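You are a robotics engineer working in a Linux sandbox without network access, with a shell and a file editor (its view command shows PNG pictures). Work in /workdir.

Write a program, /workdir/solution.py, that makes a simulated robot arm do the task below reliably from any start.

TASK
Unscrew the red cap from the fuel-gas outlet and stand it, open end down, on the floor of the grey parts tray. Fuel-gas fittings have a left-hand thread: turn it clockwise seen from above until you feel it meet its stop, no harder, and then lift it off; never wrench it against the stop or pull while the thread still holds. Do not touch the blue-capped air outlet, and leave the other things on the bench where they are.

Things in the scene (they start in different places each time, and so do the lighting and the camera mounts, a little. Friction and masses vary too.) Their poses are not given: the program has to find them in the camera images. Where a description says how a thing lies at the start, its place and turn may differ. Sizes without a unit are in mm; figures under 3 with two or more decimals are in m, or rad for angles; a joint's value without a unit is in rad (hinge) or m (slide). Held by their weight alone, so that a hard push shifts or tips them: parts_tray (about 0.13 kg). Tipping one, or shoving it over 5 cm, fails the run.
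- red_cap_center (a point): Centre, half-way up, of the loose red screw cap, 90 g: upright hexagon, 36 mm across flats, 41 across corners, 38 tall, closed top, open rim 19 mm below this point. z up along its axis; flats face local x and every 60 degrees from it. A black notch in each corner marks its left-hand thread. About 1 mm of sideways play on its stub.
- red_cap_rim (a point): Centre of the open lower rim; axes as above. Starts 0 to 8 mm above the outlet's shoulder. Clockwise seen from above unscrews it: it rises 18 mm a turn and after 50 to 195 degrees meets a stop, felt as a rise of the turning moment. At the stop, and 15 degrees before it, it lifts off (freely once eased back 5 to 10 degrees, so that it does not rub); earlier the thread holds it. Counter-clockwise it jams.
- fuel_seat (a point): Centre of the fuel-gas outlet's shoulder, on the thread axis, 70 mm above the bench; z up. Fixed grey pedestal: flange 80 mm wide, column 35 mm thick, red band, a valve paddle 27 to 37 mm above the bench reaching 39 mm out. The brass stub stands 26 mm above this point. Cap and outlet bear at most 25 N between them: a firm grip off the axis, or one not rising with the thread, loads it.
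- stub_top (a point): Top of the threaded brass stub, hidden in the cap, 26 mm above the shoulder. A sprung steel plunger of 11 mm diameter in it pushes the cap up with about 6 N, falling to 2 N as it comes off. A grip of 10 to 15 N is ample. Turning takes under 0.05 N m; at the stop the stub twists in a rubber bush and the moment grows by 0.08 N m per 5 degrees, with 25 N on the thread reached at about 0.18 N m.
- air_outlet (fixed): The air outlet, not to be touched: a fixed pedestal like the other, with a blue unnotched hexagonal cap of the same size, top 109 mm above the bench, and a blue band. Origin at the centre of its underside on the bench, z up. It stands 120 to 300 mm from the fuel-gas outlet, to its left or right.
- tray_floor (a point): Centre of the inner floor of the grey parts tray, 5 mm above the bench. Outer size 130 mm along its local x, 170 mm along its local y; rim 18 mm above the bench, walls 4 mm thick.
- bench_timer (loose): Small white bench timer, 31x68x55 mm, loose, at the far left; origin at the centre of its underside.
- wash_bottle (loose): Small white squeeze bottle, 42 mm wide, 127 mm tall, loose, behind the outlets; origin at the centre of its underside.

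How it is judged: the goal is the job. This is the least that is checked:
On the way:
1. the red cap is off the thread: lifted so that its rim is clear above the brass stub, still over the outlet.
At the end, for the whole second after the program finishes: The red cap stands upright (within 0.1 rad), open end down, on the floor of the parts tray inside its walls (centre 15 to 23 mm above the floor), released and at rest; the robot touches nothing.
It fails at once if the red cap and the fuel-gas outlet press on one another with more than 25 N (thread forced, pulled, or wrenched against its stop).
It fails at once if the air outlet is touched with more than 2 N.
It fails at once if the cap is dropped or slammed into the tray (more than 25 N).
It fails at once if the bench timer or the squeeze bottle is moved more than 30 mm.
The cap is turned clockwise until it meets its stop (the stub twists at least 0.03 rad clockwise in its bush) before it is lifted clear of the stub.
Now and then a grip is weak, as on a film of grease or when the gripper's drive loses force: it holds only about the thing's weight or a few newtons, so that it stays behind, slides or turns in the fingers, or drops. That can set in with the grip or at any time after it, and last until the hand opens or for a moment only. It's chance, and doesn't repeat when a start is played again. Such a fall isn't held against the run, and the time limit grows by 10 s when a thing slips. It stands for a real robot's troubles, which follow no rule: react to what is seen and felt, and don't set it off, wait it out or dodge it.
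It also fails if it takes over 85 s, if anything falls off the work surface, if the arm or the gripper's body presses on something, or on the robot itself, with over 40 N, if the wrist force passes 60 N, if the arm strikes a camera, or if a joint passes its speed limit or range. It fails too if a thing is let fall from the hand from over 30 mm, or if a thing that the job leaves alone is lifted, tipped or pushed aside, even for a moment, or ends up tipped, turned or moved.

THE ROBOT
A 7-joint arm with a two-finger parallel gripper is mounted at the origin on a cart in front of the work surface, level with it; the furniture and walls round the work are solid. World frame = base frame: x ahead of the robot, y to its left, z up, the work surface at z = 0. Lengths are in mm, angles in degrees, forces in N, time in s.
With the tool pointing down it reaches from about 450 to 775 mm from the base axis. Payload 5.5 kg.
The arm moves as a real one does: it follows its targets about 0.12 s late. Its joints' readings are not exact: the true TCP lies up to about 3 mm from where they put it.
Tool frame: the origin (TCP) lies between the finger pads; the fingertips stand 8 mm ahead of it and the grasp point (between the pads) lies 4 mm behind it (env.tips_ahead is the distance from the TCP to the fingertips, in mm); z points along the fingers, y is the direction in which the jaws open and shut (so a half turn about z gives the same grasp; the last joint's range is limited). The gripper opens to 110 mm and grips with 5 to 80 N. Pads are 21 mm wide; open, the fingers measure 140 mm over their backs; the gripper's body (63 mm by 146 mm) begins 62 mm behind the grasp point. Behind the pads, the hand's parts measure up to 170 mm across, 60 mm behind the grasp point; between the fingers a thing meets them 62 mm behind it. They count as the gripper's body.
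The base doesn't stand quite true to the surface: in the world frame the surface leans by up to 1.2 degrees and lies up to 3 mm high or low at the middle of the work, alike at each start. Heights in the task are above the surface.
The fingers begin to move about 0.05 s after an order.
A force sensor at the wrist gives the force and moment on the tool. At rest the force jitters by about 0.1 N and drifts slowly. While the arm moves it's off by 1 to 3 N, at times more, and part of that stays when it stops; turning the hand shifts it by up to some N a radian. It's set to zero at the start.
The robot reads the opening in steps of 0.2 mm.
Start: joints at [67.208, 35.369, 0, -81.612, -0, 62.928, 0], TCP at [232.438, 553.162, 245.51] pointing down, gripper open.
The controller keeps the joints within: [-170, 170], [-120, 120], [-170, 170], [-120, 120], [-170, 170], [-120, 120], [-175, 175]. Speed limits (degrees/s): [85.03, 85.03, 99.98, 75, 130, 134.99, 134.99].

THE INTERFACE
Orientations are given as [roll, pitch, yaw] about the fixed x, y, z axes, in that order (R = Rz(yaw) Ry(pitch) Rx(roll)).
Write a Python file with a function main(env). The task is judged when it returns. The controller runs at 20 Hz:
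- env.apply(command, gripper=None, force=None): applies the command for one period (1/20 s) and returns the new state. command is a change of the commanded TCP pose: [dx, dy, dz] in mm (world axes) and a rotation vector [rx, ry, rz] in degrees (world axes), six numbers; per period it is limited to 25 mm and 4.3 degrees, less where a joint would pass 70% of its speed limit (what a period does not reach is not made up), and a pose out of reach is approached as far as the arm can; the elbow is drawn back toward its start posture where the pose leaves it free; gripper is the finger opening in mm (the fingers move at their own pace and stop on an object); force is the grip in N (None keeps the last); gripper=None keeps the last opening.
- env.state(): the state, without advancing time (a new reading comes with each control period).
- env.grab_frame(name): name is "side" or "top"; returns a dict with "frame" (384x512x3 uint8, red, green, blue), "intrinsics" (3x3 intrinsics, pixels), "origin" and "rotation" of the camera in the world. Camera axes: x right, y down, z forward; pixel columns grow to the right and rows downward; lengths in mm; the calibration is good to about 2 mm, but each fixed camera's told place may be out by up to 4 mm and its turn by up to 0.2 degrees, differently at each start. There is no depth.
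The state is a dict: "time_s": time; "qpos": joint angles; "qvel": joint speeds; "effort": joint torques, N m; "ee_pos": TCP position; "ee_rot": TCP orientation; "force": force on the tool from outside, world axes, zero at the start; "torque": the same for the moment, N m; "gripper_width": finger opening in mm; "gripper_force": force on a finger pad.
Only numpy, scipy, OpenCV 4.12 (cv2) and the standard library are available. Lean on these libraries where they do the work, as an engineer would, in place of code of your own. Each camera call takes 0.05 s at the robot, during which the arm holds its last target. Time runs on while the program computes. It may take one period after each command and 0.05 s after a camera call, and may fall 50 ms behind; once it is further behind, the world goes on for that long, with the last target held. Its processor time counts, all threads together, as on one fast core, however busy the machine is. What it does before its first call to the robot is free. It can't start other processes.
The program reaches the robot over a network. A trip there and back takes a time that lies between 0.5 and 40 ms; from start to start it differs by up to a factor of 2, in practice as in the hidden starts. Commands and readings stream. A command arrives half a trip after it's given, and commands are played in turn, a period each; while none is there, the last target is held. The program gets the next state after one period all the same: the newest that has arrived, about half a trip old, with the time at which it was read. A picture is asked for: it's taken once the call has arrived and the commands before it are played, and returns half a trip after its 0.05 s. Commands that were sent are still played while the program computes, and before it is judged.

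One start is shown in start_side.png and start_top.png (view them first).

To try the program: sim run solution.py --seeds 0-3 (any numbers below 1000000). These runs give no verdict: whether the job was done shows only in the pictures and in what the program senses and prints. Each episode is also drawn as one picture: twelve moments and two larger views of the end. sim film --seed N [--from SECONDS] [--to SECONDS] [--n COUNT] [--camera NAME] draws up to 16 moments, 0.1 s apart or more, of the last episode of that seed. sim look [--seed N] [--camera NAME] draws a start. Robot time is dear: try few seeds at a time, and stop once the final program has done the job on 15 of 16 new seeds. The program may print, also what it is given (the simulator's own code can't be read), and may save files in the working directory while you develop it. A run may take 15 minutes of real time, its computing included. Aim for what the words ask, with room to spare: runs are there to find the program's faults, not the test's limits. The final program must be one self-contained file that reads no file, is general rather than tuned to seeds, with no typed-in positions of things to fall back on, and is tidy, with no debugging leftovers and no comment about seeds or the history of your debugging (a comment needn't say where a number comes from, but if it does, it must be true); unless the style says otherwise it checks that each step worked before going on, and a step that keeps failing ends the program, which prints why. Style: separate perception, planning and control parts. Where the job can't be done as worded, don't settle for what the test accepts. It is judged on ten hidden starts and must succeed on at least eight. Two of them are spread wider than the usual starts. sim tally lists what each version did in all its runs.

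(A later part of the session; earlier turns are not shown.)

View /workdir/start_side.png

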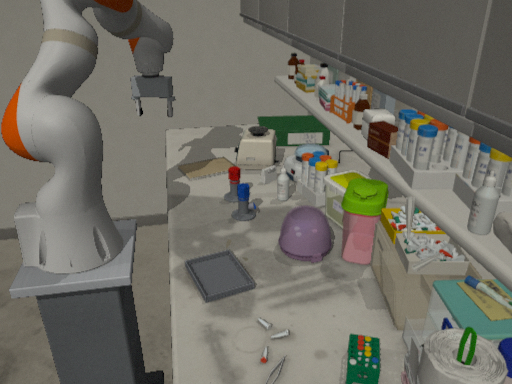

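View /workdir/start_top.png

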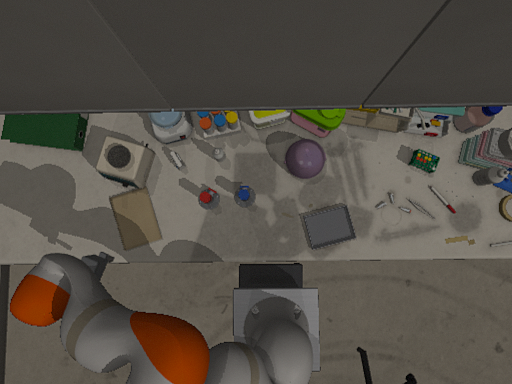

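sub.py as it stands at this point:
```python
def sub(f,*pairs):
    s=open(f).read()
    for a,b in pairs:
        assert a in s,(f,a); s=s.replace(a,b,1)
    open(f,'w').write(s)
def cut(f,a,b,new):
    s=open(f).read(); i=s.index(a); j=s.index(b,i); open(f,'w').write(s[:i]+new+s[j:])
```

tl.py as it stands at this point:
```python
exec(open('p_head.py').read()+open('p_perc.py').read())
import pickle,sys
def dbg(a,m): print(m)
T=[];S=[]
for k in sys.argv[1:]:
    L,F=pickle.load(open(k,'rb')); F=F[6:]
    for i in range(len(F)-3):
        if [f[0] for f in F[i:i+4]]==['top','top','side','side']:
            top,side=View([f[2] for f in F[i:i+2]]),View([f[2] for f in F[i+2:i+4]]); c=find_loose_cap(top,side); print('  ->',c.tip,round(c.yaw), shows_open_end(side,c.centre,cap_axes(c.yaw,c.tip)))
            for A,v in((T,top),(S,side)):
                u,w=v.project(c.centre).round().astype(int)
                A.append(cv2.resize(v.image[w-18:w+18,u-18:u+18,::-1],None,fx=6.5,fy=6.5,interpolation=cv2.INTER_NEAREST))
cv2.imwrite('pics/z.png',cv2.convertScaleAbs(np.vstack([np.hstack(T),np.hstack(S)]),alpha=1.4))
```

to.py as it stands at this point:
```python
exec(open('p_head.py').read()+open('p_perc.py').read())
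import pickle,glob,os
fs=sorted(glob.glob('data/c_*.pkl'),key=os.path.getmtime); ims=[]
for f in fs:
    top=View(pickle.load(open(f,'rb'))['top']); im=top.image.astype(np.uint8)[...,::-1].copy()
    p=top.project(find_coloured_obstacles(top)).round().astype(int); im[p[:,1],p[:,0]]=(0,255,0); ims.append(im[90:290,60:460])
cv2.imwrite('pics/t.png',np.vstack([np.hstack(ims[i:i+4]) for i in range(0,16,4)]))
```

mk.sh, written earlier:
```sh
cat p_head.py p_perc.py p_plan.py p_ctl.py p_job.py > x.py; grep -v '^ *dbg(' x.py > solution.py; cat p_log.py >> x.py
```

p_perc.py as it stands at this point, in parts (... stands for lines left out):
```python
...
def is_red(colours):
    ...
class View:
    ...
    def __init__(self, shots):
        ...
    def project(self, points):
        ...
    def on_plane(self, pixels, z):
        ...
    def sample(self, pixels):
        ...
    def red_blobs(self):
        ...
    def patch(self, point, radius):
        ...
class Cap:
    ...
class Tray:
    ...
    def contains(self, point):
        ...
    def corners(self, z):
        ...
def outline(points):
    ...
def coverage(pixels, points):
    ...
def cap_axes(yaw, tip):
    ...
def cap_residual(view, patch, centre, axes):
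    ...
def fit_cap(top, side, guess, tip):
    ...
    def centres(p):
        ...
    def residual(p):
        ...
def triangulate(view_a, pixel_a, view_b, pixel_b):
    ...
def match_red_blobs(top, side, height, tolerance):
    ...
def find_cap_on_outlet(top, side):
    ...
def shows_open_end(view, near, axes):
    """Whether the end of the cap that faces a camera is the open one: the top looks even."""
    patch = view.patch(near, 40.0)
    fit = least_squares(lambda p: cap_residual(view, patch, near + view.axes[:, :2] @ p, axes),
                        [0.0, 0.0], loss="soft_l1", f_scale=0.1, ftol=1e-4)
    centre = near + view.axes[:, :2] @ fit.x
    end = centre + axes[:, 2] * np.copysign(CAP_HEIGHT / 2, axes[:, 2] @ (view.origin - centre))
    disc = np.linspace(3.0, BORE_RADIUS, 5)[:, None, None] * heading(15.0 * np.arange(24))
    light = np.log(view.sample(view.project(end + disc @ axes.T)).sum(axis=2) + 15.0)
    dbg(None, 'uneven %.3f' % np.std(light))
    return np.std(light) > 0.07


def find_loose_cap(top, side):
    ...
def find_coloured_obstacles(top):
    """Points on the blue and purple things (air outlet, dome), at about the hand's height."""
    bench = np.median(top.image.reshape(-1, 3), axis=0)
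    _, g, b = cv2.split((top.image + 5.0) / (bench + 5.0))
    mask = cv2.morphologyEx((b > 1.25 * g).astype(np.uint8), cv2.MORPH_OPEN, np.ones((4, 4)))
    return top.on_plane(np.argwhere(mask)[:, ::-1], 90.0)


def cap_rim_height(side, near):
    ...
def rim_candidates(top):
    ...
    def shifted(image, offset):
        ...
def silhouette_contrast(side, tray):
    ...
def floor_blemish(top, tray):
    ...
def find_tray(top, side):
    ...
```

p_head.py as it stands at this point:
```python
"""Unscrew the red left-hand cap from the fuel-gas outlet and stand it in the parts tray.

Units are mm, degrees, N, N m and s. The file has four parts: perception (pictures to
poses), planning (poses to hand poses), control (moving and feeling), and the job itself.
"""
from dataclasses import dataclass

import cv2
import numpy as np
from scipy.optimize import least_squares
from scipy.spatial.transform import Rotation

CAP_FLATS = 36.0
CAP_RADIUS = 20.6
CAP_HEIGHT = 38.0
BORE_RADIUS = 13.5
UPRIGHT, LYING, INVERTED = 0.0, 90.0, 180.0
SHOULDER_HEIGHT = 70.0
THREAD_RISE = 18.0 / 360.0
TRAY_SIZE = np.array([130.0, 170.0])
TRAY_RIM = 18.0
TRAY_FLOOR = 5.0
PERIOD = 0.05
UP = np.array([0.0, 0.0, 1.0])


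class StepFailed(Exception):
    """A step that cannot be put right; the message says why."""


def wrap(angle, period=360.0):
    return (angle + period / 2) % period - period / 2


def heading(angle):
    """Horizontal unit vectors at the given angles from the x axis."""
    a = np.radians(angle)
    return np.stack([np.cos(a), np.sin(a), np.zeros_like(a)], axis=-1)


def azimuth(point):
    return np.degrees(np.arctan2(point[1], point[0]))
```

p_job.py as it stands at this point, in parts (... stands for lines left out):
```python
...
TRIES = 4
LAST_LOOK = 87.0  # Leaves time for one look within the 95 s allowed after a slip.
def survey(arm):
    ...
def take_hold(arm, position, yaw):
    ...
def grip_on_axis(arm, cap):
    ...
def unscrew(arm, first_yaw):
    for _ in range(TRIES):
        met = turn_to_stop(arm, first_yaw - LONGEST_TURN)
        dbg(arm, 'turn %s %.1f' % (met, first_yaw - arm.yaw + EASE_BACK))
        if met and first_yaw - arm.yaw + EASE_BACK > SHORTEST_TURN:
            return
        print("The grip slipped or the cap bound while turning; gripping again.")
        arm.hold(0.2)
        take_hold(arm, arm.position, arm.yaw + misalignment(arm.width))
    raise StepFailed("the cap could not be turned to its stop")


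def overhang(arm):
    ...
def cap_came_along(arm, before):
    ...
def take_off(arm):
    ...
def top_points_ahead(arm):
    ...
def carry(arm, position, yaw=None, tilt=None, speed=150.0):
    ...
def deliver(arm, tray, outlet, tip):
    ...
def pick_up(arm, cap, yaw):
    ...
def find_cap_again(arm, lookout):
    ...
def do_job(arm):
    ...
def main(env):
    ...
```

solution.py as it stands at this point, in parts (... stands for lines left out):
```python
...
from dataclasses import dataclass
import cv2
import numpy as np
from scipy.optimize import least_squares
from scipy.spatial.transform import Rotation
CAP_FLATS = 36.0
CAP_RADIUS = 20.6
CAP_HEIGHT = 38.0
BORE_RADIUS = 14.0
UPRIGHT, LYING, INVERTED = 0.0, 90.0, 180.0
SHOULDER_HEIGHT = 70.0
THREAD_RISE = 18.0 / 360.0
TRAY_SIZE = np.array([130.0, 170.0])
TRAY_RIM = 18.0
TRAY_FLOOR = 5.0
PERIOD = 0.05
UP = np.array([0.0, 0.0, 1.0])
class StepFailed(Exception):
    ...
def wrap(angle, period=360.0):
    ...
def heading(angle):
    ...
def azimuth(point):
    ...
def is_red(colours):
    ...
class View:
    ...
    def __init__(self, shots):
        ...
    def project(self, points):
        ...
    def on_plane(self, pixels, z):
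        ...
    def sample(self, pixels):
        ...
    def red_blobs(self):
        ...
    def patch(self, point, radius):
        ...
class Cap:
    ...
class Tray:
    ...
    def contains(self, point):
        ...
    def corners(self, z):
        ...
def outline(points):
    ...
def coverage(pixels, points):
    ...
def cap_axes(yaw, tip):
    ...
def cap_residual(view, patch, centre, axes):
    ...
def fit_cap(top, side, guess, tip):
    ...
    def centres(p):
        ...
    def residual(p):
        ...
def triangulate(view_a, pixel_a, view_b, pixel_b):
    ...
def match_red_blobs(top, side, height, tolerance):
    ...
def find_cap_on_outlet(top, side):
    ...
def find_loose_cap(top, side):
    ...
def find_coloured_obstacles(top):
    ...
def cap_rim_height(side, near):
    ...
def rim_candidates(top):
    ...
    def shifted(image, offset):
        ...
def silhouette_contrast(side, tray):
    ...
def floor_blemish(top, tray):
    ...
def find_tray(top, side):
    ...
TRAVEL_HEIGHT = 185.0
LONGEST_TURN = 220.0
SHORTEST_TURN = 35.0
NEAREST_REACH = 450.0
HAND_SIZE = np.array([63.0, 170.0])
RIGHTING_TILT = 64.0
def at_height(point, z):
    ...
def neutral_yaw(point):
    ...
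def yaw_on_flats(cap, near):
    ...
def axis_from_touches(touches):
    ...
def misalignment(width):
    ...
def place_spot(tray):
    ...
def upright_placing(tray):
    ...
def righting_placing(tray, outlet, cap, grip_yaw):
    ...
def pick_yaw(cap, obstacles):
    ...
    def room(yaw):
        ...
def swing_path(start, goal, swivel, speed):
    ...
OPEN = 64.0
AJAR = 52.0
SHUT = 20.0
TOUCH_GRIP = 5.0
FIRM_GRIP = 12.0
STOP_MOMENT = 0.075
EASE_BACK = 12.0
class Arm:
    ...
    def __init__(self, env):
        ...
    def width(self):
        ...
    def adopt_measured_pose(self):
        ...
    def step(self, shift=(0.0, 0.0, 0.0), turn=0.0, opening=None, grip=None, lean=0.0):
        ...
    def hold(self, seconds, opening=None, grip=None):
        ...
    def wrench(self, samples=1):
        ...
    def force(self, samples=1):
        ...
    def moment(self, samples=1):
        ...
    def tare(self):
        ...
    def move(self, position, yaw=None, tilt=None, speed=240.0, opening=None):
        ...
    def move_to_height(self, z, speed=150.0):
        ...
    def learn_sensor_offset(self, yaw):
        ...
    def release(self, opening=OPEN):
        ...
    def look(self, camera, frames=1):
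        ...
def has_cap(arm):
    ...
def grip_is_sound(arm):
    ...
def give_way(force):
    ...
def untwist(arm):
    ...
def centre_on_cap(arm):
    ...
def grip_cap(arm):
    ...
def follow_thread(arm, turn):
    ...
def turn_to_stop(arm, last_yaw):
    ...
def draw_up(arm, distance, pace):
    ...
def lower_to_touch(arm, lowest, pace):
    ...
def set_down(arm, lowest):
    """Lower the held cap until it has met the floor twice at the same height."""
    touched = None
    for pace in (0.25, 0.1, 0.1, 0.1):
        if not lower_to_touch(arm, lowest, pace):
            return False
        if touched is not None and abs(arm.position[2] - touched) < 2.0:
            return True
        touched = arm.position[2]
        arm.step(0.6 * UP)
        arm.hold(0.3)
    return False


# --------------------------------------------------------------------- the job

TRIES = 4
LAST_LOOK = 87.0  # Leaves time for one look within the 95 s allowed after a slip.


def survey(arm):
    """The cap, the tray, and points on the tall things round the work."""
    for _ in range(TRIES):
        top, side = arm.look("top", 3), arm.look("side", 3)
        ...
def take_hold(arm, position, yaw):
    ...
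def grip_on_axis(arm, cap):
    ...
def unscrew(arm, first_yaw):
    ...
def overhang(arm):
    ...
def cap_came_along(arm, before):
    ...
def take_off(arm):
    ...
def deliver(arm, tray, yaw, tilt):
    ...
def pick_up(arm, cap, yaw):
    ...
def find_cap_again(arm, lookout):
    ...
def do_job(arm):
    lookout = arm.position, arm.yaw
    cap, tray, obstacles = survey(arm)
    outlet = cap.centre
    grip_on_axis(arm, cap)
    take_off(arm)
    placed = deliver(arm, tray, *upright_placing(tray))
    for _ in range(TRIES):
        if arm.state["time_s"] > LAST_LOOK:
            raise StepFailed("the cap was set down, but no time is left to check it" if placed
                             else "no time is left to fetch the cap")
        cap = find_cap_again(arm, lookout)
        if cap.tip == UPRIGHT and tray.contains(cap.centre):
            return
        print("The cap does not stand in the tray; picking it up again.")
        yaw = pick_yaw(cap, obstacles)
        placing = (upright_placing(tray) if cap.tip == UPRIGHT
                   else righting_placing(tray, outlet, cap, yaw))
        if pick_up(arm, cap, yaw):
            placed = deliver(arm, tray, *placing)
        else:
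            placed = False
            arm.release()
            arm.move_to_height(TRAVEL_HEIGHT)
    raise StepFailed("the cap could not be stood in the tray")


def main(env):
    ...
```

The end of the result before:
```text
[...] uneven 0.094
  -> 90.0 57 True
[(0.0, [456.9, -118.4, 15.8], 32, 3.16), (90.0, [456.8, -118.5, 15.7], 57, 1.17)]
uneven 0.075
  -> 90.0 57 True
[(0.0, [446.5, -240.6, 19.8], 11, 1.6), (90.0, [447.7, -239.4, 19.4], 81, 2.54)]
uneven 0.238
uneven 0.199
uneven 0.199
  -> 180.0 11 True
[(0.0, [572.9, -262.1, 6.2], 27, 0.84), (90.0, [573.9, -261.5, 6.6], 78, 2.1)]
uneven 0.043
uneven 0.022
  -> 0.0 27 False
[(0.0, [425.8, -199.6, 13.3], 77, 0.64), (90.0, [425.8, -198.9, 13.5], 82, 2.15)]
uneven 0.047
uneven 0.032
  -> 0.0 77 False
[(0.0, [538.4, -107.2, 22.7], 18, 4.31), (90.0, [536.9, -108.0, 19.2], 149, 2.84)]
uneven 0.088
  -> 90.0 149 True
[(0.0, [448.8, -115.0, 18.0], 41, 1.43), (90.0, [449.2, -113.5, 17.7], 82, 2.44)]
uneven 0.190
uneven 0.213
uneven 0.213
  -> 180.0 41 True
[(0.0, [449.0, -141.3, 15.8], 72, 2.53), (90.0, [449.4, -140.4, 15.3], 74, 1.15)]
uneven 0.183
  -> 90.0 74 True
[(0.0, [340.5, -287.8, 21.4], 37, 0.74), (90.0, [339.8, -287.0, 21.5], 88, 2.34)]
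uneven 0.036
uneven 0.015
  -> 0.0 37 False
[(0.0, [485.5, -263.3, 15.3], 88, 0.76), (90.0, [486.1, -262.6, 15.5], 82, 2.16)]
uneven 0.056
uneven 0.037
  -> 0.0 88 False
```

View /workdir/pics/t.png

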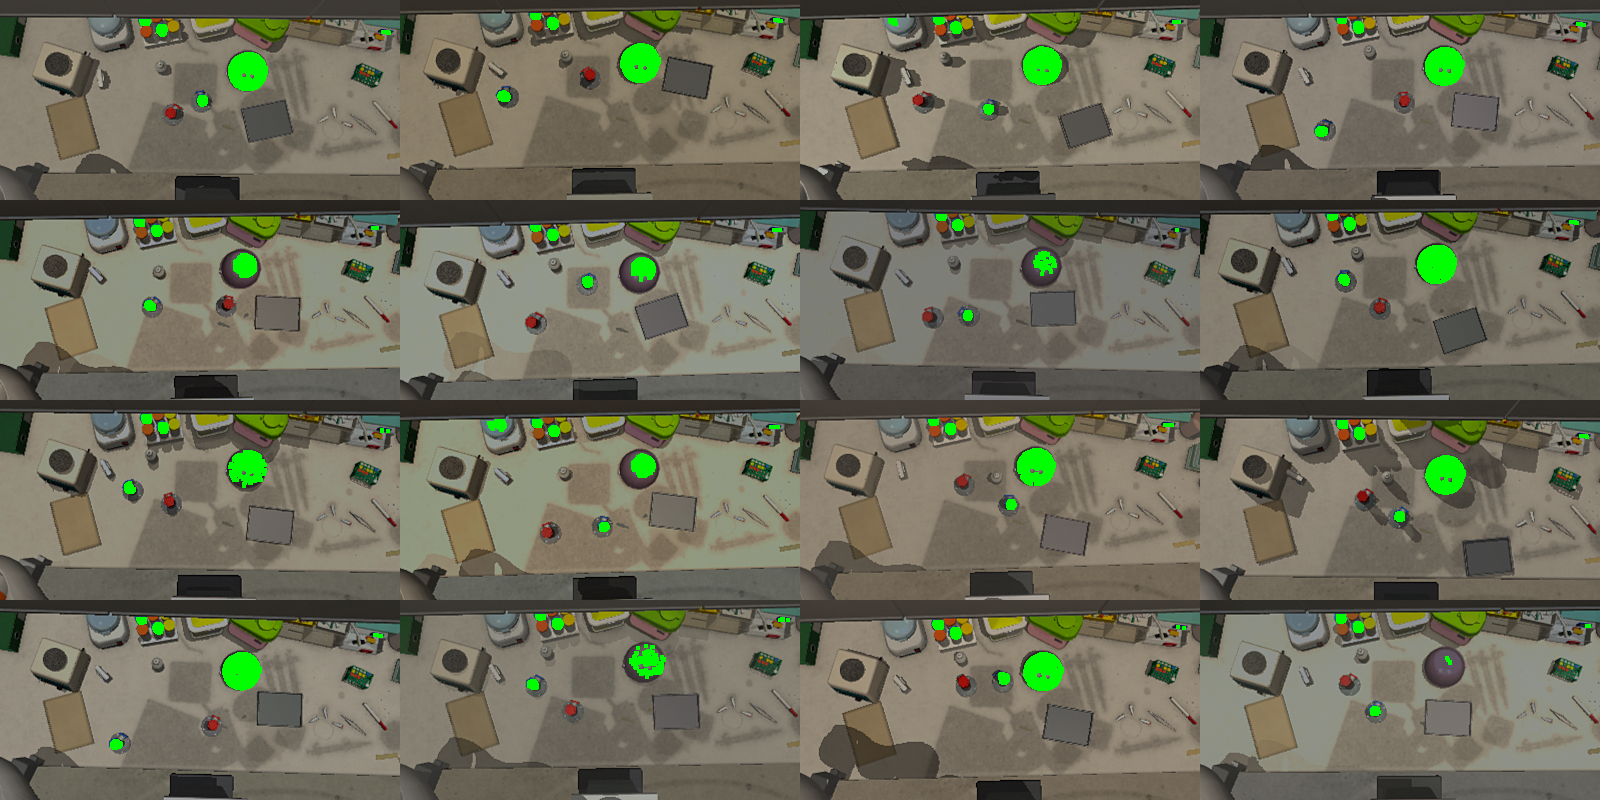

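```bash
cd /workdir; python3 - <<'E'
from sub import *
sub('p_perc.py',('    _, g, b = cv2','    r, g, b = cv2'),('''    mask = cv2.morphologyEx((b > 1.25 * g).astype''','''    tinted = (b > 1.3 * g) | ((b > 1.07 * g) & (r + b > 2.28 * g) & (r < 1.6 * b))
    mask = cv2.morphologyEx(tinted.astype'''),
('.sum(axis=2) + 15.0)','[..., 0] + 5.0)'),('np.linspace(3.0, BORE_RADIUS, 5)','np.linspace(3.0, 13.0, 5)'),('> 0.07','> 0.085'))
sub('p_head.py',('BORE_RADIUS = 13.5\n',''))
E
python3 tl.py data/drop_{404325,380485,382840}.pkl data/l_382456.pkl data/l_386473.pkl | grep -v '^\[' | tr '\n' ' '; python3 to.py; sh mk.sh
f(){ cat x.py p_fault.py > y.py; printf 'LOOSE=37.5;NLOOSE=%s\ndef FAULT(s,n): return %s\n' "$2" "$3" >> y.py; sim run y.py --seeds $1 | cut -c1-170 | head -70; }
f 13 8 "'deliver' in n and s['ee_pos'][1]<-40"
f 3 999 "'draw_up' in n"
f 0 999 "'turn_to_stop' in n and 0<s['ee_rot'][2]<160"
```

View /workdir/pics/t.png

```text
uneven 0.024   -> 90.0 57 False uneven 0.017   -> 90.0 57 False uneven 0.293 uneven 0.131 uneven 0.131   -> 180.0 11 True uneven 0.026 uneven 0.014   -> 0.0 27 False uneven 0.033 uneven 0.019   -> 0.0 77 False uneven 0.046   -> 90.0 149 False uneven 0.208 uneven 0.124 uneven 0.124   -> 180.0 41 True uneven 0.132   -> 90.0 74 True uneven 0.021 uneven 0.014   -> 0.0 37 False uneven 0.038 uneven 0.032   -> 0.0 88 False seed 13: ran (62.64 s, 1.17 s of it while the program computed)
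  peaks (forces smoothed over 0.04 s; joint_speed as a share of its limit): {'wrist_N': 5.63, 'joint_speed': 0.56}
  printed:
    0.0 [460.3 148.3  97.4] 23.2 tray [ 452. -234.    5.] [232.4 553.2 245.5] yaw -112.8 w 110.6 gf 0.0 [0.19, 0.133, 0.043, 0.004, -0.002, 0.003]
    11.3 touch [460.6 148.   97.4] yaw -126.7 w 36.1 gf 5.0 [0.283, -0.134, 0.219, -0.072, -0.012, -0.007]
    16.0 grip [461.2 148.2  97.4] yaw -67.8 w 36.1 gf 12.0 [0.146, -0.215, -0.459, -0.101, -0.038, -0.017]
    21.5 turn True 72.2 [461.  148.4  99.8] yaw -128.1 w 36.1 gf 12.0 [-0.182, -0.358, 0.633, -0.027, -0.021, -0.007]
    21.7 overhang 18.0 [461.  148.4  99.8] yaw -128.1 w 36.1 gf 12.0 [0.058, -0.247, 0.563, -0.021, -0.02, -0.008]
    24.1 overhang 16.5 [461.  148.3 110.8] yaw -128.1 w 36.1 gf 12.0 [-0.275, -0.313, -1.726, -0.008, 0.004, -0.004]
    25.9 overhang 18.0 [461.  148.2 142.8] yaw -128.1 w 36.1 gf 12.0 [0.018, -0.303, -1.305, -0.004, -0.001, -0.01]
    FAULT 28.05
    The cap slipped out of the hand.
    [(0.0, [458.1, -119.1, 16.7], 41, 3.06), (90.0, [458.0, -118.9, 15.8], 63, 1.17)]
    The cap does not stand in the tray; picking it up again.
    40.6 picked [ 457.9 -118.9   15.4] yaw -117.0 w 40.7 gf 12.0 [0.08, -0.933, 0.091, -0.156, -0.045, -0.003]
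    uneven 0.008
    54.5 down True [ 452.  -234.    24.5] yaw -297.4 w 40.7 gf 12.0 [-1.317, -2.394, -0.397, -1.141, 0.504, -0.005]
    [(0.0, [446.5, -240.5, 19.0], 73, 0.65), (90.0, [447.8, -240.2, 19.2], 80, 2.14)]
    uneven 0.025
    The cap stands in the tray.
    log 404325
seed 13 drawn, picture: /workdir/pics/film_36_13.png
1 run
seed 3: ran (56.65 s, 0.87 s of it while the program computed)
  peaks (forces smoothed over 0.04 s; joint_speed as a share of its limit): {'wrist_N': 9.59, 'joint_speed': 0.52}
  printed:
    0.0 [499.9  25.2  90.6] 5.0 tray [ 461. -240.    5.] [232.4 553.2 245.5] yaw -112.8 w 110.6 gf 0.0 [0.092, 0.012, 0.158, -0.0, 0.006, 0.015]
    12.0 touch [498.9  26.6  90.6] yaw -145.0 w 36.1 gf 5.0 [0.57, -0.527, -1.99, -0.036, -0.082, -0.019]
    16.9 grip [500.8  26.7  90.6] yaw -86.1 w 36.1 gf 12.0 [0.116, 0.112, 0.407, 0.015, -0.032, -0.009]
    26.4 turn True 90.2 [500.6  28.6  94. ] yaw -164.2 w 36.3 gf 11.9 [0.309, 0.088, 0.752, -0.016, 0.007, -0.003]
    26.6 overhang 19.0 [500.6  28.6  94. ] yaw -164.2 w 36.3 gf 11.9 [0.144, 0.075, 0.791, -0.016, 0.015, -0.004]
    FAULT 26.5583
    28.9 overhang 28.5 [500.7  28.6 105. ] yaw -164.2 w 37.5 gf 0.0 [0.192, 0.228, -0.4, -0.003, -0.0, -0.006]
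    The cap did not come up with the hand; gripping again.
    31.5 overhang 17.0 [500.7  28.6  93.9] yaw -164.2 w 52.0 gf 0.0 [0.177, 0.152, -0.277, 0.002, 0.005, 0.001]
    34.4 overhang 19.0 [500.6  28.6  95.9] yaw -164.2 w 36.3 gf 12.0 [0.009, -0.051, 0.051, -0.017, -0.01, 0.004]
    36.8 overhang 18.0 [500.6  28.7 106.9] yaw -164.2 w 36.3 gf 12.0 [-0.19, 0.087, -0.729, -0.002, -0.002, 0.001]
    38.6 overhang 20.5 [500.7  28.7 138.9] yaw -164.2 w 36.3 gf 12.0 [0.058, -0.034, -0.589, -0.002, -0.0, 0.002]
    43.1 overhang 14.5 [ 461. -240.   63.] yaw -189.0 w 36.3 gf 12.0 [0.021, 0.121, -0.836, -0.001, 0.007, 0.003]
    49.7 down True [ 461.  -240.    15.4] yaw -189.0 w 36.3 gf 12.0 [-0.474, 0.617, 4.331, 0.175, 0.175, 0.001]
    [(0.0, [460.9, -243.2, 16.9], 19, 0.73), (90.0, [462.5, -243.0, 17.5], 79, 1.9)]
    uneven 0.021
    The cap stands in the tray.
    log 405171
seed 3 drawn, picture: /workdir/pics/film_37_3.png
1 run
seed 0: ran (51.98 s, 0.92 s of it while the program computed)
  peaks (forces smoothed over 0.04 s; joint_speed as a share of its limit): {'wrist_N': 11.81, 'joint_speed': 0.53}
  printed:
    0.0 [472.7 155.6  91.6] 23.4 tray [ 452. -195.    5.] [232.4 553.2 245.5] yaw -112.8 w 110.6 gf 0.0 [0.212, -0.202, 0.037, 0.002, 0.004, 0.014]
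    11.4 touch [473.  155.3  91.7] yaw -126.6 w 36.1 gf 5.0 [-0.661, -0.46, 1.182, -0.081, 0.131, -0.002]
    16.0 grip [473.5 155.4  91.6] yaw -67.6 w 36.1 gf 12.0 [0.571, -1.094, 0.636, -0.206, -0.093, -0.005]
    FAULT 23.8833
    24.0 turn False 148.7 [473.1 155.8  98.2] yaw -204.3 w 36.8 gf 0.0 [0.189, 0.085, 0.838, 0.012, 0.01, 0.009]
    The grip slipped or the cap bound while turning; gripping again.
    29.6 turn True 148.1 [473.4 155.9  98. ] yaw -203.8 w 36.1 gf 12.0 [-0.206, 0.24, 0.553, 0.002, 0.006, 0.006]
    29.8 overhang 17.0 [473.4 155.9  98. ] yaw -203.8 w 36.1 gf 12.0 [-0.134, 0.015, 0.629, 0.0, -0.002, -0.002]
    32.1 overhang 16.5 [473.4 155.9 109. ] yaw -203.8 w 36.1 gf 12.0 [0.039, 0.056, -0.6, 0.009, -0.003, -0.004]
    34.0 overhang 17.0 [473.4 155.9 141. ] yaw -203.8 w 36.1 gf 12.0 [0.017, -0.193, -0.251, -0.0, -0.0, 0.001]
    38.8 overhang 16.0 [ 452. -195.   63.] yaw -168.0 w 36.1 gf 12.0 [0.009, 0.054, -0.603, -0.004, -0.002, -0.006]
    45.1 down True [ 452.  -195.    16.4] yaw -168.0 w 36.1 gf 12.0 [-1.221, 0.235, 3.304, 0.119, 0.189, 0.013]
    [(0.0, [450.9, -194.2, 17.7], 42, 0.6), (90.0, [451.8, -192.9, 17.6], 84, 2.14)]
    uneven 0.018
    The cap stands in the tray.
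    log 402695
seed 0 drawn, picture: /workdir/pics/film_38_0.png
1 run
```

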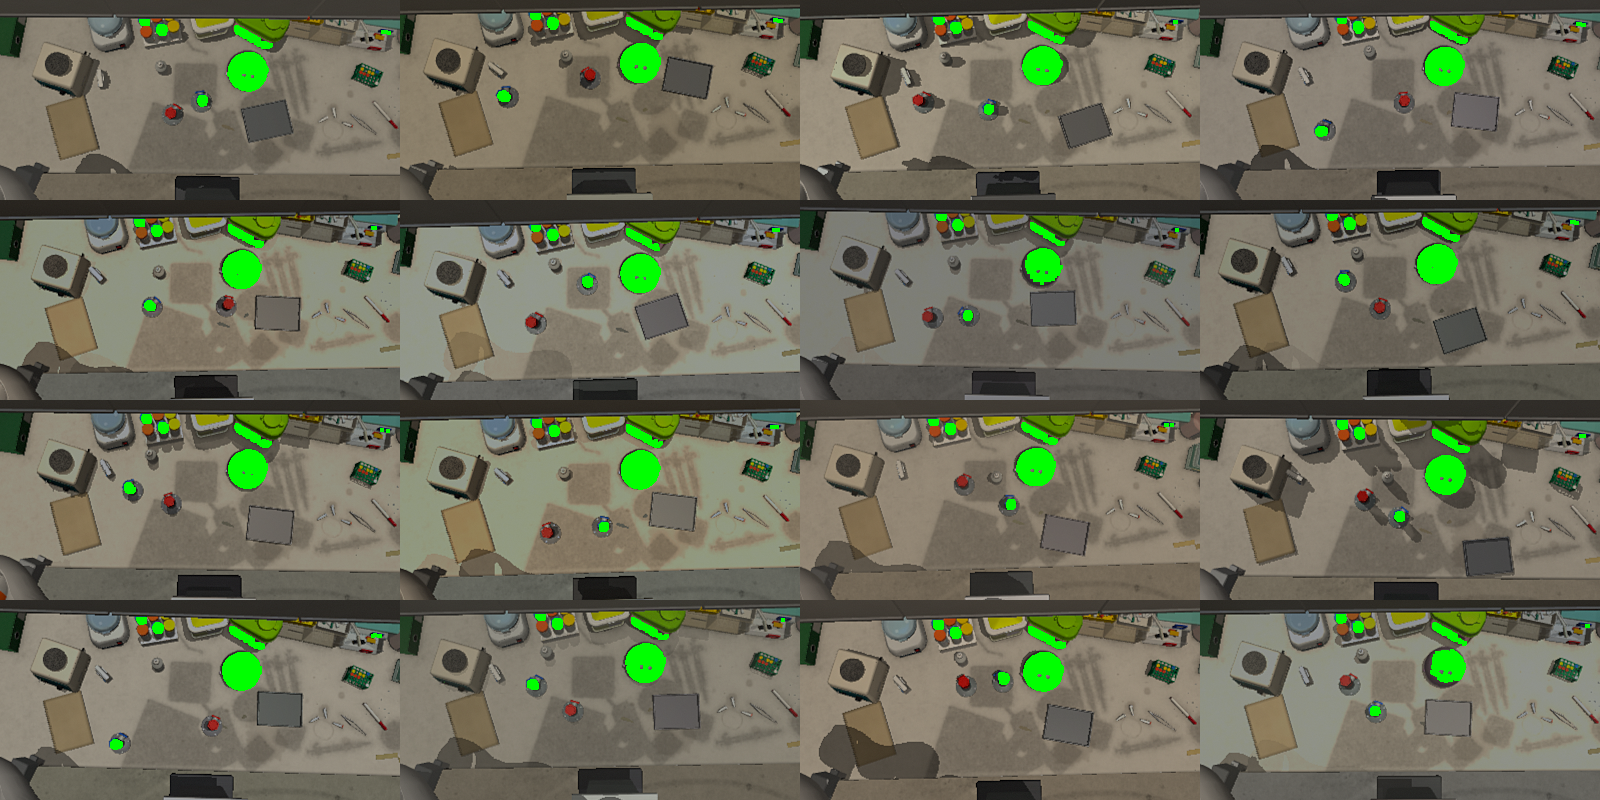

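```bash
cd /workdir; python3 - <<'E'
from sub import *
sub('p_ctl.py',('(0.25, 0.1, 0.1, 0.1)','(0.2, 0.1, 0.1, 0.1)'))
sub('p_perc.py',('> 0.085','> 0.07'))
sub('p_job.py',('''        dbg(arm, 'turn %s %.1f' % (met, first_yaw - arm.yaw + EASE_BACK))
        if met and first_yaw - arm.yaw + EASE_BACK > SHORTEST_TURN:
''','''        turned = first_yaw - arm.yaw + EASE_BACK
        if met and turned > SHORTEST_TURN:
            print(f"The stop was felt after {turned:.0f} degrees.")
'''),
('LAST_LOOK = 87.0  # Leaves time for one look within the 95 s allowed after a slip.','''# The latest times to begin a pick or a look and still end within the 95 s allowed after a slip.
LAST_PICK = 77.0
LAST_LOOK = 87.0'''),
('''        print("The cap does not stand''','''        if arm.state["time_s"] > LAST_PICK:
            break
        print("The cap does not stand'''),('stood in the tray")','stood in the tray in time")'))
E
sh mk.sh; sim run x.py --seeds 4-8 | cut -c1-150 | grep -v overhang | head -90
cat > ld.py <<'E'
import pickle,glob,os,numpy as np
for f in sorted(glob.glob('data/l_*.pkl'),key=os.path.getmtime)[-10:]:
    L,F=pickle.load(open(f,'rb')); g=lambda n:np.array([l[3][n] for l in L])
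    W=np.c_[g('force'),g('torque')]; y=np.radians(g('ee_rot')[:,2]); t=g('time_s'); P=g('ee_pos'); gf=g('gripper_force')
    A=np.c_[y*0+1,np.cos(y),np.sin(y)]; i0=np.argmax(gf>.3)-3; m=(t>4)&(t<t[i0]); r=W-A@np.linalg.lstsq(A[m],W[m],rcond=None)[0]
    i1=i0+np.argmax(P[i0:,2]>128); q=r[i0:i1]; tz=np.convolve(q[:,5],np.ones(3)/3,'same'); k=tz.argmax()
    print(f,'Fxy %.1f Fz %.1f..%.1f Tz peak %.3f min %.3f before %.3f'%(np.hypot(q[:,0],q[:,1]).max(),q[:,2].min(),q[:,2].max(),tz[k],tz.min(),tz[:k-40].max()))
E
python3 ld.py; sed -n '/- control/,$p' solution.py; awk 'length>100' solution.py
```

```text
seed 4: ran (50.24 s, 1.0 s of it while the program computed)
  peaks (forces smoothed over 0.04 s; joint_speed as a share of its limit): {'wrist_N': 13.91, 'joint_speed': 0.53}
  printed:
    0.0 [457.1 269.8  95.9] 29.2 tray [ 464. -195.    5.] [232.4 553.2 245.5] yaw -112.8 w 110.6 gf 0.0 [0.09, -0.062, -0.015, 0.008, 0.004, 0.004]
    11.9 touch [458.8 268.8  95.9] yaw -120.8 w 36.1 gf 5.0 [-0.218, 0.419, 1.281, 0.056, 0.025, -0.012]
    17.0 grip [460.7 269.7  95.9] yaw -61.9 w 36.1 gf 12.0 [0.204, -0.452, 0.531, -0.063, -0.079, -0.009]
    The stop was felt after 89 degrees.
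    43.3 down True [ 464.  -195.    17.6] yaw -162.0 w 36.1 gf 12.0 [-1.169, 0.1, 4.424, 0.149, 0.25, 0.019]
    [(0.0, [459.5, -193.1, 15.2], 49, 0.55), (90.0, [460.8, -192.7, 15.9], 82, 2.31)]
    uneven 0.027
    The cap stands in the tray.
    log 406659
seed 5: ran (49.3 s, 0.95 s of it while the program computed)
  peaks (forces smoothed over 0.04 s; joint_speed as a share of its limit): {'wrist_N': 8.15, 'joint_speed': 0.51}
  printed:
    0.0 [494.  -63.3  93.1] 49.3 tray [ 464. -252.    5.] [232.4 553.2 245.5] yaw -112.8 w 110.6 gf 0.0 [0.141, -0.101, 0.181, -0.002, 0.001, -0.001]
    12.6 touch [494.4 -64.6  93.1] yaw -160.7 w 36.1 gf 2.7 [0.036, 0.156, -0.185, 0.017, -0.003, 0.002]
    17.5 grip [495.9 -64.8  93.1] yaw -101.8 w 36.1 gf 12.0 [0.098, -0.015, 1.354, 0.014, -0.057, -0.017]
    The stop was felt after 95 degrees.
    42.3 down True [ 464.  -252.    19.1] yaw -183.0 w 36.1 gf 12.0 [-1.585, 0.726, 4.48, 0.173, 0.248, 0.016]
    [(0.0, [461.1, -249.8, 18.3], 27, 0.68), (90.0, [462.4, -249.6, 18.9], 83, 2.15)]
    uneven 0.029
    The cap stands in the tray.
    log 380800
seed 6: ran (49.37 s, 1.01 s of it while the program computed)
  peaks (forces smoothed over 0.04 s; joint_speed as a share of its limit): {'wrist_N': 7.57, 'joint_speed': 0.51}
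  printed:
    0.0 [437.9 284.   99.2] -23.8 tray [ 479. -168.    5.] [232.4 553.2 245.5] yaw -112.8 w 110.6 gf 0.0 [-0.001, 0.223, -0.154, 0.002, 0.002, -0.004]
    11.4 touch [436.6 284.5  99.2] yaw -113.7 w 36.1 gf 5.0 [0.257, -0.979, -0.891, -0.155, -0.013, -0.013]
    16.5 grip [438.4 285.8  99.2] yaw -54.9 w 36.1 gf 12.0 [-0.233, 0.234, 0.139, 0.026, 0.055, -0.009]
    The stop was felt after 106 degrees.
    42.5 down True [ 479.  -168.    21.5] yaw -177.0 w 36.1 gf 12.0 [-0.857, 0.317, 4.099, 0.158, 0.209, 0.003]
    [(0.0, [480.2, -169.1, 21.2], 34, 0.69), (90.0, [481.8, -168.1, 21.4], 81, 2.07)]
    uneven 0.023
    The cap stands in the tray.
    log 389456
seed 7: ran (45.08 s, 0.9 s of it while the program computed)
  peaks (forces smoothed over 0.04 s; joint_speed as a share of its limit): {'wrist_N': 13.64, 'joint_speed': 0.55}
  printed:
    0.0 [470.7  89.6  94.7] 16.8 tray [ 389. -201.    5.] [232.4 553.2 245.5] yaw -112.8 w 110.6 gf 0.0 [0.042, -0.076, -0.111, 0.015, 0.008, -0.001]
    11.8 touch [471.4  89.   94.7] yaw -133.1 w 36.1 gf 5.0 [0.184, 0.188, 1.053, 0.068, 0.006, 0.002]
    16.4 grip [472.2  89.1  94.7] yaw -74.2 w 36.1 gf 12.0 [0.087, -0.313, -0.098, -0.089, -0.062, -0.007]
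    The stop was felt after 67 degrees.
    37.5 down True [ 399.8 -206.6   18.3] yaw -162.0 w 36.1 gf 12.0 [-1.651, 0.37, 7.422, 0.204, 0.354, 0.026]
    [(0.0, [399.2, -205.0, 18.7], 50, 0.64), (90.0, [399.4, -204.5, 19.3], 88, 2.38)]
    uneven 0.032
    The cap stands in the tray.
    log 406688
seed 8: ran (44.63 s, 0.79 s of it while the program computed)
  peaks (forces smoothed over 0.04 s; joint_speed as a share of its limit): {'wrist_N': 8.2, 'joint_speed': 0.51}
  printed:
    0.0 [404.5 218.6  95.3] 48.7 tray [ 470. -240.    5.] [232.4 553.2 245.5] yaw -112.8 w 110.6 gf 0.0 [-0.041, -0.078, 0.041, -0.008, -0.001, -0.005
    10.9 touch [404.9 218.6  95.3] yaw -101.2 w 36.5 gf 4.9 [0.174, 0.708, 0.675, 0.128, -0.014, -0.004]
    15.6 grip [405.6 219.2  95.3] yaw -43.7 w 36.1 gf 12.0 [0.313, -0.305, -0.57, -0.055, -0.102, -0.005]
    The stop was felt after 59 degrees.
    37.7 down True [ 470.  -240.    14.7] yaw -189.0 w 36.1 gf 12.0 [-1.05, 0.129, 4.218, 0.173, 0.257, 0.013]
    [(0.0, [469.7, -241.2, 14.0], 22, 0.63), (90.0, [470.6, -240.7, 14.9], 82, 2.2)]
    uneven 0.035
    The cap stands in the tray.
    log 379597
seed 4 drawn, picture: /workdir/pics/film_43_4.png
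seed 5 drawn, picture: /workdir/pics/film_43_5.png
seed 6 drawn, picture: /workdir/pics/film_43_6.png
seed 7 drawn, picture: /workdir/pics/film_43_7.png
seed 8 drawn, picture: /workdir/pics/film_43_8.png
5 run
data/l_380485.pkl Fxy 4.5 Fz -1.5..2.2 Tz peak 0.073 min -0.043 before 0.021
data/l_382840.pkl Fxy 4.4 Fz -1.9..1.5 Tz peak 0.099 min -0.024 before 0.017
data/l_404325.pkl Fxy 3.2 Fz -3.5..2.3 Tz peak 0.102 min -0.022 before 0.016
data/l_405171.pkl Fxy 5.1 Fz -2.4..3.0 Tz peak 0.098 min -0.032 before 0.020
data/l_402695.pkl Fxy 5.0 Fz -4.1..1.7 Tz peak 0.100 min -0.018 before 0.025
data/l_406688.pkl Fxy 4.2 Fz -3.0..2.3 Tz peak 0.089 min -0.020 before 0.019
data/l_406659.pkl Fxy 4.1 Fz -3.4..3.1 Tz peak 0.094 min -0.025 before 0.021
data/l_389456.pkl Fxy 5.0 Fz -3.0..2.1 Tz peak 0.095 min -0.035 before 0.021
data/l_380800.pkl Fxy 3.9 Fz -3.1..2.6 Tz peak 0.096 min -0.032 before 0.021
data/l_379597.pkl Fxy 4.3 Fz -2.8..2.6 Tz peak 0.089 min -0.022 before 0.018
# --------------------------------------------------------------------- control

OPEN = 64.0
AJAR = 52.0
SHUT = 20.0
TOUCH_GRIP = 5.0
FIRM_GRIP = 12.0
STOP_MOMENT = 0.075
EASE_BACK = 12.0


class Arm:
    """Moves the hand, and reads the wrist sensor with its yaw-dependent offset taken out."""

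    def __init__(self, env):
        self.env = env
        self.state = env.state()
        self.position = np.array(self.state["ee_pos"], float)
        self.yaw = neutral_yaw(self.position) - self.state["qpos"][6]
        self.offset = np.zeros((3, 6))
        self.readings = []
        self.adopt_measured_pose()
        self.step()

    @property
    def width(self):
        return self.state["gripper_width"]

    def adopt_measured_pose(self):
        self.position = np.array(self.state["ee_pos"], float)
        self.rotation = Rotation.from_euler("xyz", self.state["ee_rot"], degrees=True)
        self.yaw += wrap(self.state["ee_rot"][2] - self.yaw)
        self.tilt = self.state["ee_rot"][1]

    def step(self, shift=(0.0, 0.0, 0.0), turn=0.0, opening=None, grip=None, lean=0.0):
        self.position = self.position + shift
        self.yaw += turn
        self.tilt += lean
        rotation = Rotation.from_euler("xyz", [180.0, self.tilt, self.yaw], degrees=True)
        change = (rotation * self.rotation.inv()).as_rotvec(degrees=True)
        self.rotation = rotation
        self.state = self.env.apply(np.r_[shift, change], gripper=opening, force=grip)
        terms = np.r_[1.0, heading(self.state["ee_rot"][2])[:2]]
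        self.readings.append(np.r_[terms, self.state["force"], self.state["torque"]])

    def hold(self, seconds, opening=None, grip=None):
        for _ in range(round(seconds / PERIOD)):
            self.step(opening=opening, grip=grip)

    def wrench(self, samples=1):
        recent = np.mean(self.readings[-samples:], axis=0)
        return recent[3:] - recent[:3] @ self.offset

    def force(self, samples=1):
        return self.wrench(samples)[:3]

    def moment(self, samples=1):
        """The moment about the vertical; positive resists a clockwise turn."""
        return self.wrench(samples)[5]

    def tare(self):
        self.hold(0.3)
        self.offset[0] += self.wrench(8)

    def move(self, position, yaw=None, tilt=None, speed=240.0, opening=None):
        """Go to a pose, tilt being about the jaws' axis, and check that the hand arrived."""
        angles = np.array([self.yaw if yaw is None else yaw, self.tilt if tilt is None else tilt])
        for _ in range(3):
            path = swing_path(self.position, position, angles - [self.yaw, self.tilt], speed)
            for shift, turn, lean in path:
                self.step(shift, turn, opening, lean=lean)
                if np.linalg.norm(self.force(2)) > 22.0:
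                    raise StepFailed(f"the hand ran into something at {np.round(self.position)}")
            self.hold(0.3)
            self.adopt_measured_pose()
            if (np.linalg.norm(position - self.position) < 2.0
                    and np.linalg.norm(angles - [self.yaw, self.tilt]) < 1.0):
                return
        raise StepFailed(f"the hand cannot reach {np.round(position)}")

    def move_to_height(self, z, speed=150.0):
        self.move(at_height(self.position, z), speed=speed)

    def learn_sensor_offset(self, yaw):
        """Turn the empty hand to a yaw and fit the sensor's offset to what it read meanwhile."""
        first = len(self.readings)
        self.move(self.position, yaw)
        sweep = np.array(self.readings[first:])
        self.offset = np.linalg.lstsq(sweep[:, :3], sweep[:, 3:], rcond=None)[0]

    def release(self, opening=OPEN):
        for _ in range(40):
            self.step(opening=opening)
            if self.width > opening - 2.0:
                return self.hold(0.15)
        raise StepFailed("the gripper does not open")

    def look(self, camera, frames=1):
        return View([self.env.grab_frame(camera) for _ in range(frames)])


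def has_cap(arm):
    return arm.width > CAP_FLATS - 4.0


def grip_is_sound(arm):
    """Both pads lie flat on the cap and press as hard as they were told to."""
    return abs(arm.width - CAP_FLATS) < 1.4 and arm.state["gripper_force"] > 0.6 * FIRM_GRIP


def give_way(force):
    """A small level step that eases a sideways force."""
    return np.clip(0.012 * force, -0.15, 0.15) * [1.0, 1.0, 0.0]


def untwist(arm):
    """A small turn that eases a moment about the vertical."""
    moment = arm.moment(2)
    return 5.0 * (moment - np.clip(moment, -0.03, 0.03))


def centre_on_cap(arm):
    """Close the jaws gently, giving way along them, until both pads rest on the cap."""
    arm.tare()
    opening, calm = arm.width, 0
    for _ in range(160):
        jaws = heading(arm.yaw + 90.0)
        push = arm.force() @ jaws
        opening = max(opening - (0.9 if abs(push) < 1.5 else 0.25), SHUT)
        arm.step(jaws * np.clip(0.03 * push, -0.3, 0.3), untwist(arm), opening, TOUCH_GRIP)
        seated = arm.state["gripper_force"] > 0.6 * TOUCH_GRIP or opening < arm.width - 8.0
        calm = calm + 1 if seated and abs(push) < 0.9 and abs(arm.moment(2)) < 0.045 else 0
        if calm >= 5 or not has_cap(arm):
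            return has_cap(arm)
    return False


def grip_cap(arm):
    if not centre_on_cap(arm):
        return False
    for _ in range(6):
        arm.step(give_way(arm.force()), untwist(arm), SHUT, FIRM_GRIP)
    return grip_is_sound(arm)


def follow_thread(arm, turn):
    """Turn by one step, rising with the thread and leaning very lightly on the plunger."""
    force = arm.force()
    rise = -turn * THREAD_RISE + 0.006 * (force[2] - np.clip(force[2], 0.5, 6.0))
    arm.step(give_way(force) + rise * UP, turn)


def turn_to_stop(arm, last_yaw):
    """Turn clockwise until the moment rises, then ease back. False if the grip fails first."""
    for count in range(500):
        if not grip_is_sound(arm) or np.linalg.norm(arm.force(2)) > 12.0:
            return False
        moment = arm.moment(3)
        if moment > STOP_MOMENT:
            for turn in [0.0] * 4 + [EASE_BACK / 16] * 16 + [0.0] * 4:
                follow_thread(arm, turn)
            return True
        if arm.yaw < last_yaw:
            break
        pace = np.clip(12.0 * (STOP_MOMENT + 0.015 - moment), 0.15, min(0.9, 0.2 + 0.07 * count))
        sideways = np.linalg.norm(arm.force(2)[:2])
        follow_thread(arm, -pace * np.clip(1.6 - sideways / 4.0, 0.0, 1.0))
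    raise StepFailed("no stop was felt within the length of the thread")


def draw_up(arm, distance, pace):
    """Rise along the stub. Gives back and returns False at the first sign of a hold."""
    for _ in range(round(distance / pace)):
        force = arm.force()
        if force[2] < -4.5:
            arm.step(-5 * pace * UP)
            return False
        arm.step(give_way(force) + pace * UP, untwist(arm))
    return True


def lower_to_touch(arm, lowest, pace):
    """Go down until something pushes back, and take back the overrun. False if nothing does."""
    arm.hold(0.1)
    free = arm.force(4)[2]
    while arm.position[2] > lowest:
        arm.step(-pace * UP)
        if arm.force(2)[2] - free > 1.2:
            arm.step(3.0 * pace * UP)
            arm.hold(0.15)
            return True
    return False


def set_down(arm, lowest):
    """Lower the held cap until it has met the floor twice at the same height."""
    touched = None
    for pace in (0.2, 0.1, 0.1, 0.1):
        if not lower_to_touch(arm, lowest, pace):
            return False
        if touched is not None and abs(arm.position[2] - touched) < 2.0:
            return True
        touched = arm.position[2]
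        arm.step(0.6 * UP)
        arm.hold(0.3)
    return False


# --------------------------------------------------------------------- the job

TRIES = 4
# The latest times to begin a pick or a look and still end within the 95 s allowed after a slip.
LAST_PICK = 77.0
LAST_LOOK = 87.0


def survey(arm):
    """The cap, the tray, and points on the tall things round the work."""
    for _ in range(TRIES):
        top, side = arm.look("top", 3), arm.look("side", 3)
        cap, tray = find_cap_on_outlet(top, side), find_tray(top, side)
        if cap and tray:
            column = cap.centre + CAP_RADIUS * heading(30.0 * np.arange(12))
            return cap, tray, np.vstack([column, find_coloured_obstacles(top)])
    raise StepFailed("the parts tray was not found" if cap else "the red cap was not found")


def take_hold(arm, position, yaw):
    """Grip the cap afresh on its stub. If the pads meet its corners, the opening tells
    how far off they are, and the two senses are tried in turn."""
    for sense in (-1.0, 1.0, -1.0, 1.0):
        arm.release(AJAR)
        arm.move(position, yaw, speed=60.0)
        if grip_cap(arm):
            return
        position, yaw = arm.position, arm.yaw + sense * misalignment(arm.width)
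    raise StepFailed("the fingers get no sound grip on the cap's flats")


def grip_on_axis(arm, cap):
    """Find the thread's axis by touching two pairs of flats, and grip the cap there."""
    yaw = yaw_on_flats(cap, neutral_yaw(cap.centre) + LONGEST_TURN / 2)
    arm.move(at_height(cap.centre, TRAVEL_HEIGHT), yaw - LONGEST_TURN, 0.0, opening=OPEN)
    arm.learn_sensor_offset(yaw)
    arm.move(cap.centre, yaw - 60.0, speed=100.0)
    touches = []
    if centre_on_cap(arm):
        touches.append((arm.position, arm.yaw))
    yaw = arm.yaw + 60.0 - misalignment(arm.width)
    arm.release()
    arm.move(arm.position, yaw)
    gripped = grip_cap(arm)
    if has_cap(arm):
        touches.append((arm.position, arm.yaw))
    axis = axis_from_touches(touches) if len(touches) == 2 else arm.position
    if not gripped or np.linalg.norm(axis - arm.position) > 0.8:
        take_hold(arm, axis, arm.yaw + (0.0 if gripped else misalignment(arm.width)))


def unscrew(arm, first_yaw):
    for _ in range(TRIES):
        met = turn_to_stop(arm, first_yaw - LONGEST_TURN)
        turned = first_yaw - arm.yaw + EASE_BACK
        if met and turned > SHORTEST_TURN:
            print(f"The stop was felt after {turned:.0f} degrees.")
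            return
        print("The grip slipped or the cap bound while turning; gripping again.")
        arm.hold(0.2)
        take_hold(arm, arm.position, arm.yaw + misalignment(arm.width))
    raise StepFailed("the cap could not be turned to its stop")


def overhang(arm):
    """How far the cap's rim is seen below the TCP, or None if the cap is not seen."""
    arm.hold(0.15)
    rim = cap_rim_height(arm.look("side"), arm.position)
    return None if rim is None else arm.position[2] - rim


def cap_came_along(arm, before):
    now = overhang(arm)
    return grip_is_sound(arm) and (before is None or now is None or now - before < 5.5)


def take_off(arm):
    """Unscrew the gripped cap and lift it clear, checking that it follows the hand."""
    first_yaw = arm.yaw
    at_stop = False
    for _ in range(TRIES):
        if not at_stop:
            unscrew(arm, first_yaw)
        seat, yaw, hang = arm.position, arm.yaw, overhang(arm)
        at_stop = draw_up(arm, 2.0, 0.08)
        if at_stop and all(draw_up(arm, distance, pace) and cap_came_along(arm, hang)
                           for distance, pace in ((9.0, 0.5), (32.0, 1.0))):
            return
        print("The cap did not come up with the hand; gripping again.")
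        if at_stop and has_cap(arm):
            lower_to_touch(arm, seat[2], 0.3)
        arm.release(AJAR)
        now = overhang(arm)
        if hang is not None and now is not None:
            seat = at_height(seat, max(seat[2], arm.position[2] - now + hang))
        take_hold(arm, seat, yaw)
    raise StepFailed("the cap could not be lifted off its stub")


def top_points_ahead(arm):
    """Whether the closed top of a cap held on its side points along the hand's x axis."""
    side = arm.look("side", 2)
    camera_ahead = heading(arm.yaw) @ (side.origin - arm.position) > 0
    return camera_ahead != shows_open_end(side, arm.position, cap_axes(arm.yaw, LYING))


def carry(arm, position, yaw=None, tilt=None, speed=150.0):
    arm.move(position, yaw, tilt, speed)
    if not has_cap(arm):
        print("The cap slipped out of the hand.")
        arm.move(at_height(arm.position, TRAVEL_HEIGHT), tilt=0.0)
    return has_cap(arm)


def deliver(arm, tray, outlet, tip):
    """Carry the cap to the tray and let it go on the floor. False if that was not felt."""
    spot = place_spot(tray)
    if tip == UPRIGHT:
        yaw, tilt = upright_placing(tray)
    else:
        yaw, tilt = min((righting_placing(tray, outlet, ahead) for ahead in (False, True)),
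                        key=lambda placing: abs(placing[0] - arm.yaw))
    if not (carry(arm, at_height(arm.position, TRAVEL_HEIGHT))
            and carry(arm, at_height(spot, TRAVEL_HEIGHT), yaw, speed=240.0)):
        return False
    if tip == LYING:
        yaw, tilt = righting_placing(tray, outlet, top_points_ahead(arm))
        arm.move(arm.position, yaw)
    if not carry(arm, spot + 58.0 * UP, yaw, tilt):
        return False
    hang = None if tilt else overhang(arm)
    arm.move_to_height(spot[2] + max(hang or 25.0, CAP_HEIGHT / 2) + 10.0, speed=60.0)
    felt = set_down(arm, spot[2] + (8.0 if tilt else -2.0))
    for opening in np.arange(arm.width, arm.width + 4.0, 0.5):
        arm.step(opening=opening)
    arm.release()
    arm.move(at_height(arm.position, TRAVEL_HEIGHT), tilt=0.0)
    return felt


def pick_up(arm, cap, yaw):
    """Grip a loose cap from above. If the jaws get no grip, rise again and return False."""
    arm.move(at_height(cap.centre, TRAVEL_HEIGHT), yaw, speed=400.0, opening=OPEN)
    arm.move(cap.centre + 18.0 * UP)
    if lower_to_touch(arm, cap.centre[2], 0.4):
        arm.step(UP)
    for _ in range(2):
        for opening in np.arange(arm.width, SHUT, -2.0):
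            arm.step(opening=opening, grip=FIRM_GRIP)
        arm.hold(0.2, SHUT)
        if has_cap(arm) and arm.state["gripper_force"] > 0.8 * FIRM_GRIP:
            return True
        arm.release()
    arm.move_to_height(TRAVEL_HEIGHT)
    return False


def find_cap_again(arm, lookout):
    """Take the arm out of the cameras' way and look for the loose cap."""
    arm.move(*lookout, speed=420.0)
    for _ in range(TRIES):
        cap = find_loose_cap(arm.look("top", 2), arm.look("side", 2))
        if cap:
            return cap
        arm.hold(0.3)
    raise StepFailed("the loose cap is not to be seen")


def do_job(arm):
    lookout = arm.position, arm.yaw
    cap, tray, obstacles = survey(arm)
    outlet = cap.centre
    grip_on_axis(arm, cap)
    take_off(arm)
    placed = deliver(arm, tray, outlet, UPRIGHT)
    for _ in range(TRIES):
        if arm.state["time_s"] > LAST_LOOK:
            raise StepFailed("the cap was set down, but no time is left to check it" if placed
                             else "no time is left to fetch the cap")
        cap = find_cap_again(arm, lookout)
        if cap.tip == UPRIGHT and tray.contains(cap.centre):
            return
        if arm.state["time_s"] > LAST_PICK:
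            break
        print("The cap does not stand in the tray; picking it up again.")
        placed = pick_up(arm, cap, pick_yaw(cap, obstacles)) and deliver(arm, tray, outlet, cap.tip)
    raise StepFailed("the cap could not be stood in the tray in time")


def main(env):
    try:
        do_job(Arm(env))
        print("The cap stands in the tray.")
    except StepFailed as failure:
        print(f"Stopped: {failure}.")
    colours = top.sample(top.project(tray.centre + np.linspace(0.1, 0.7, 6)[:, None, None] * spokes))
```

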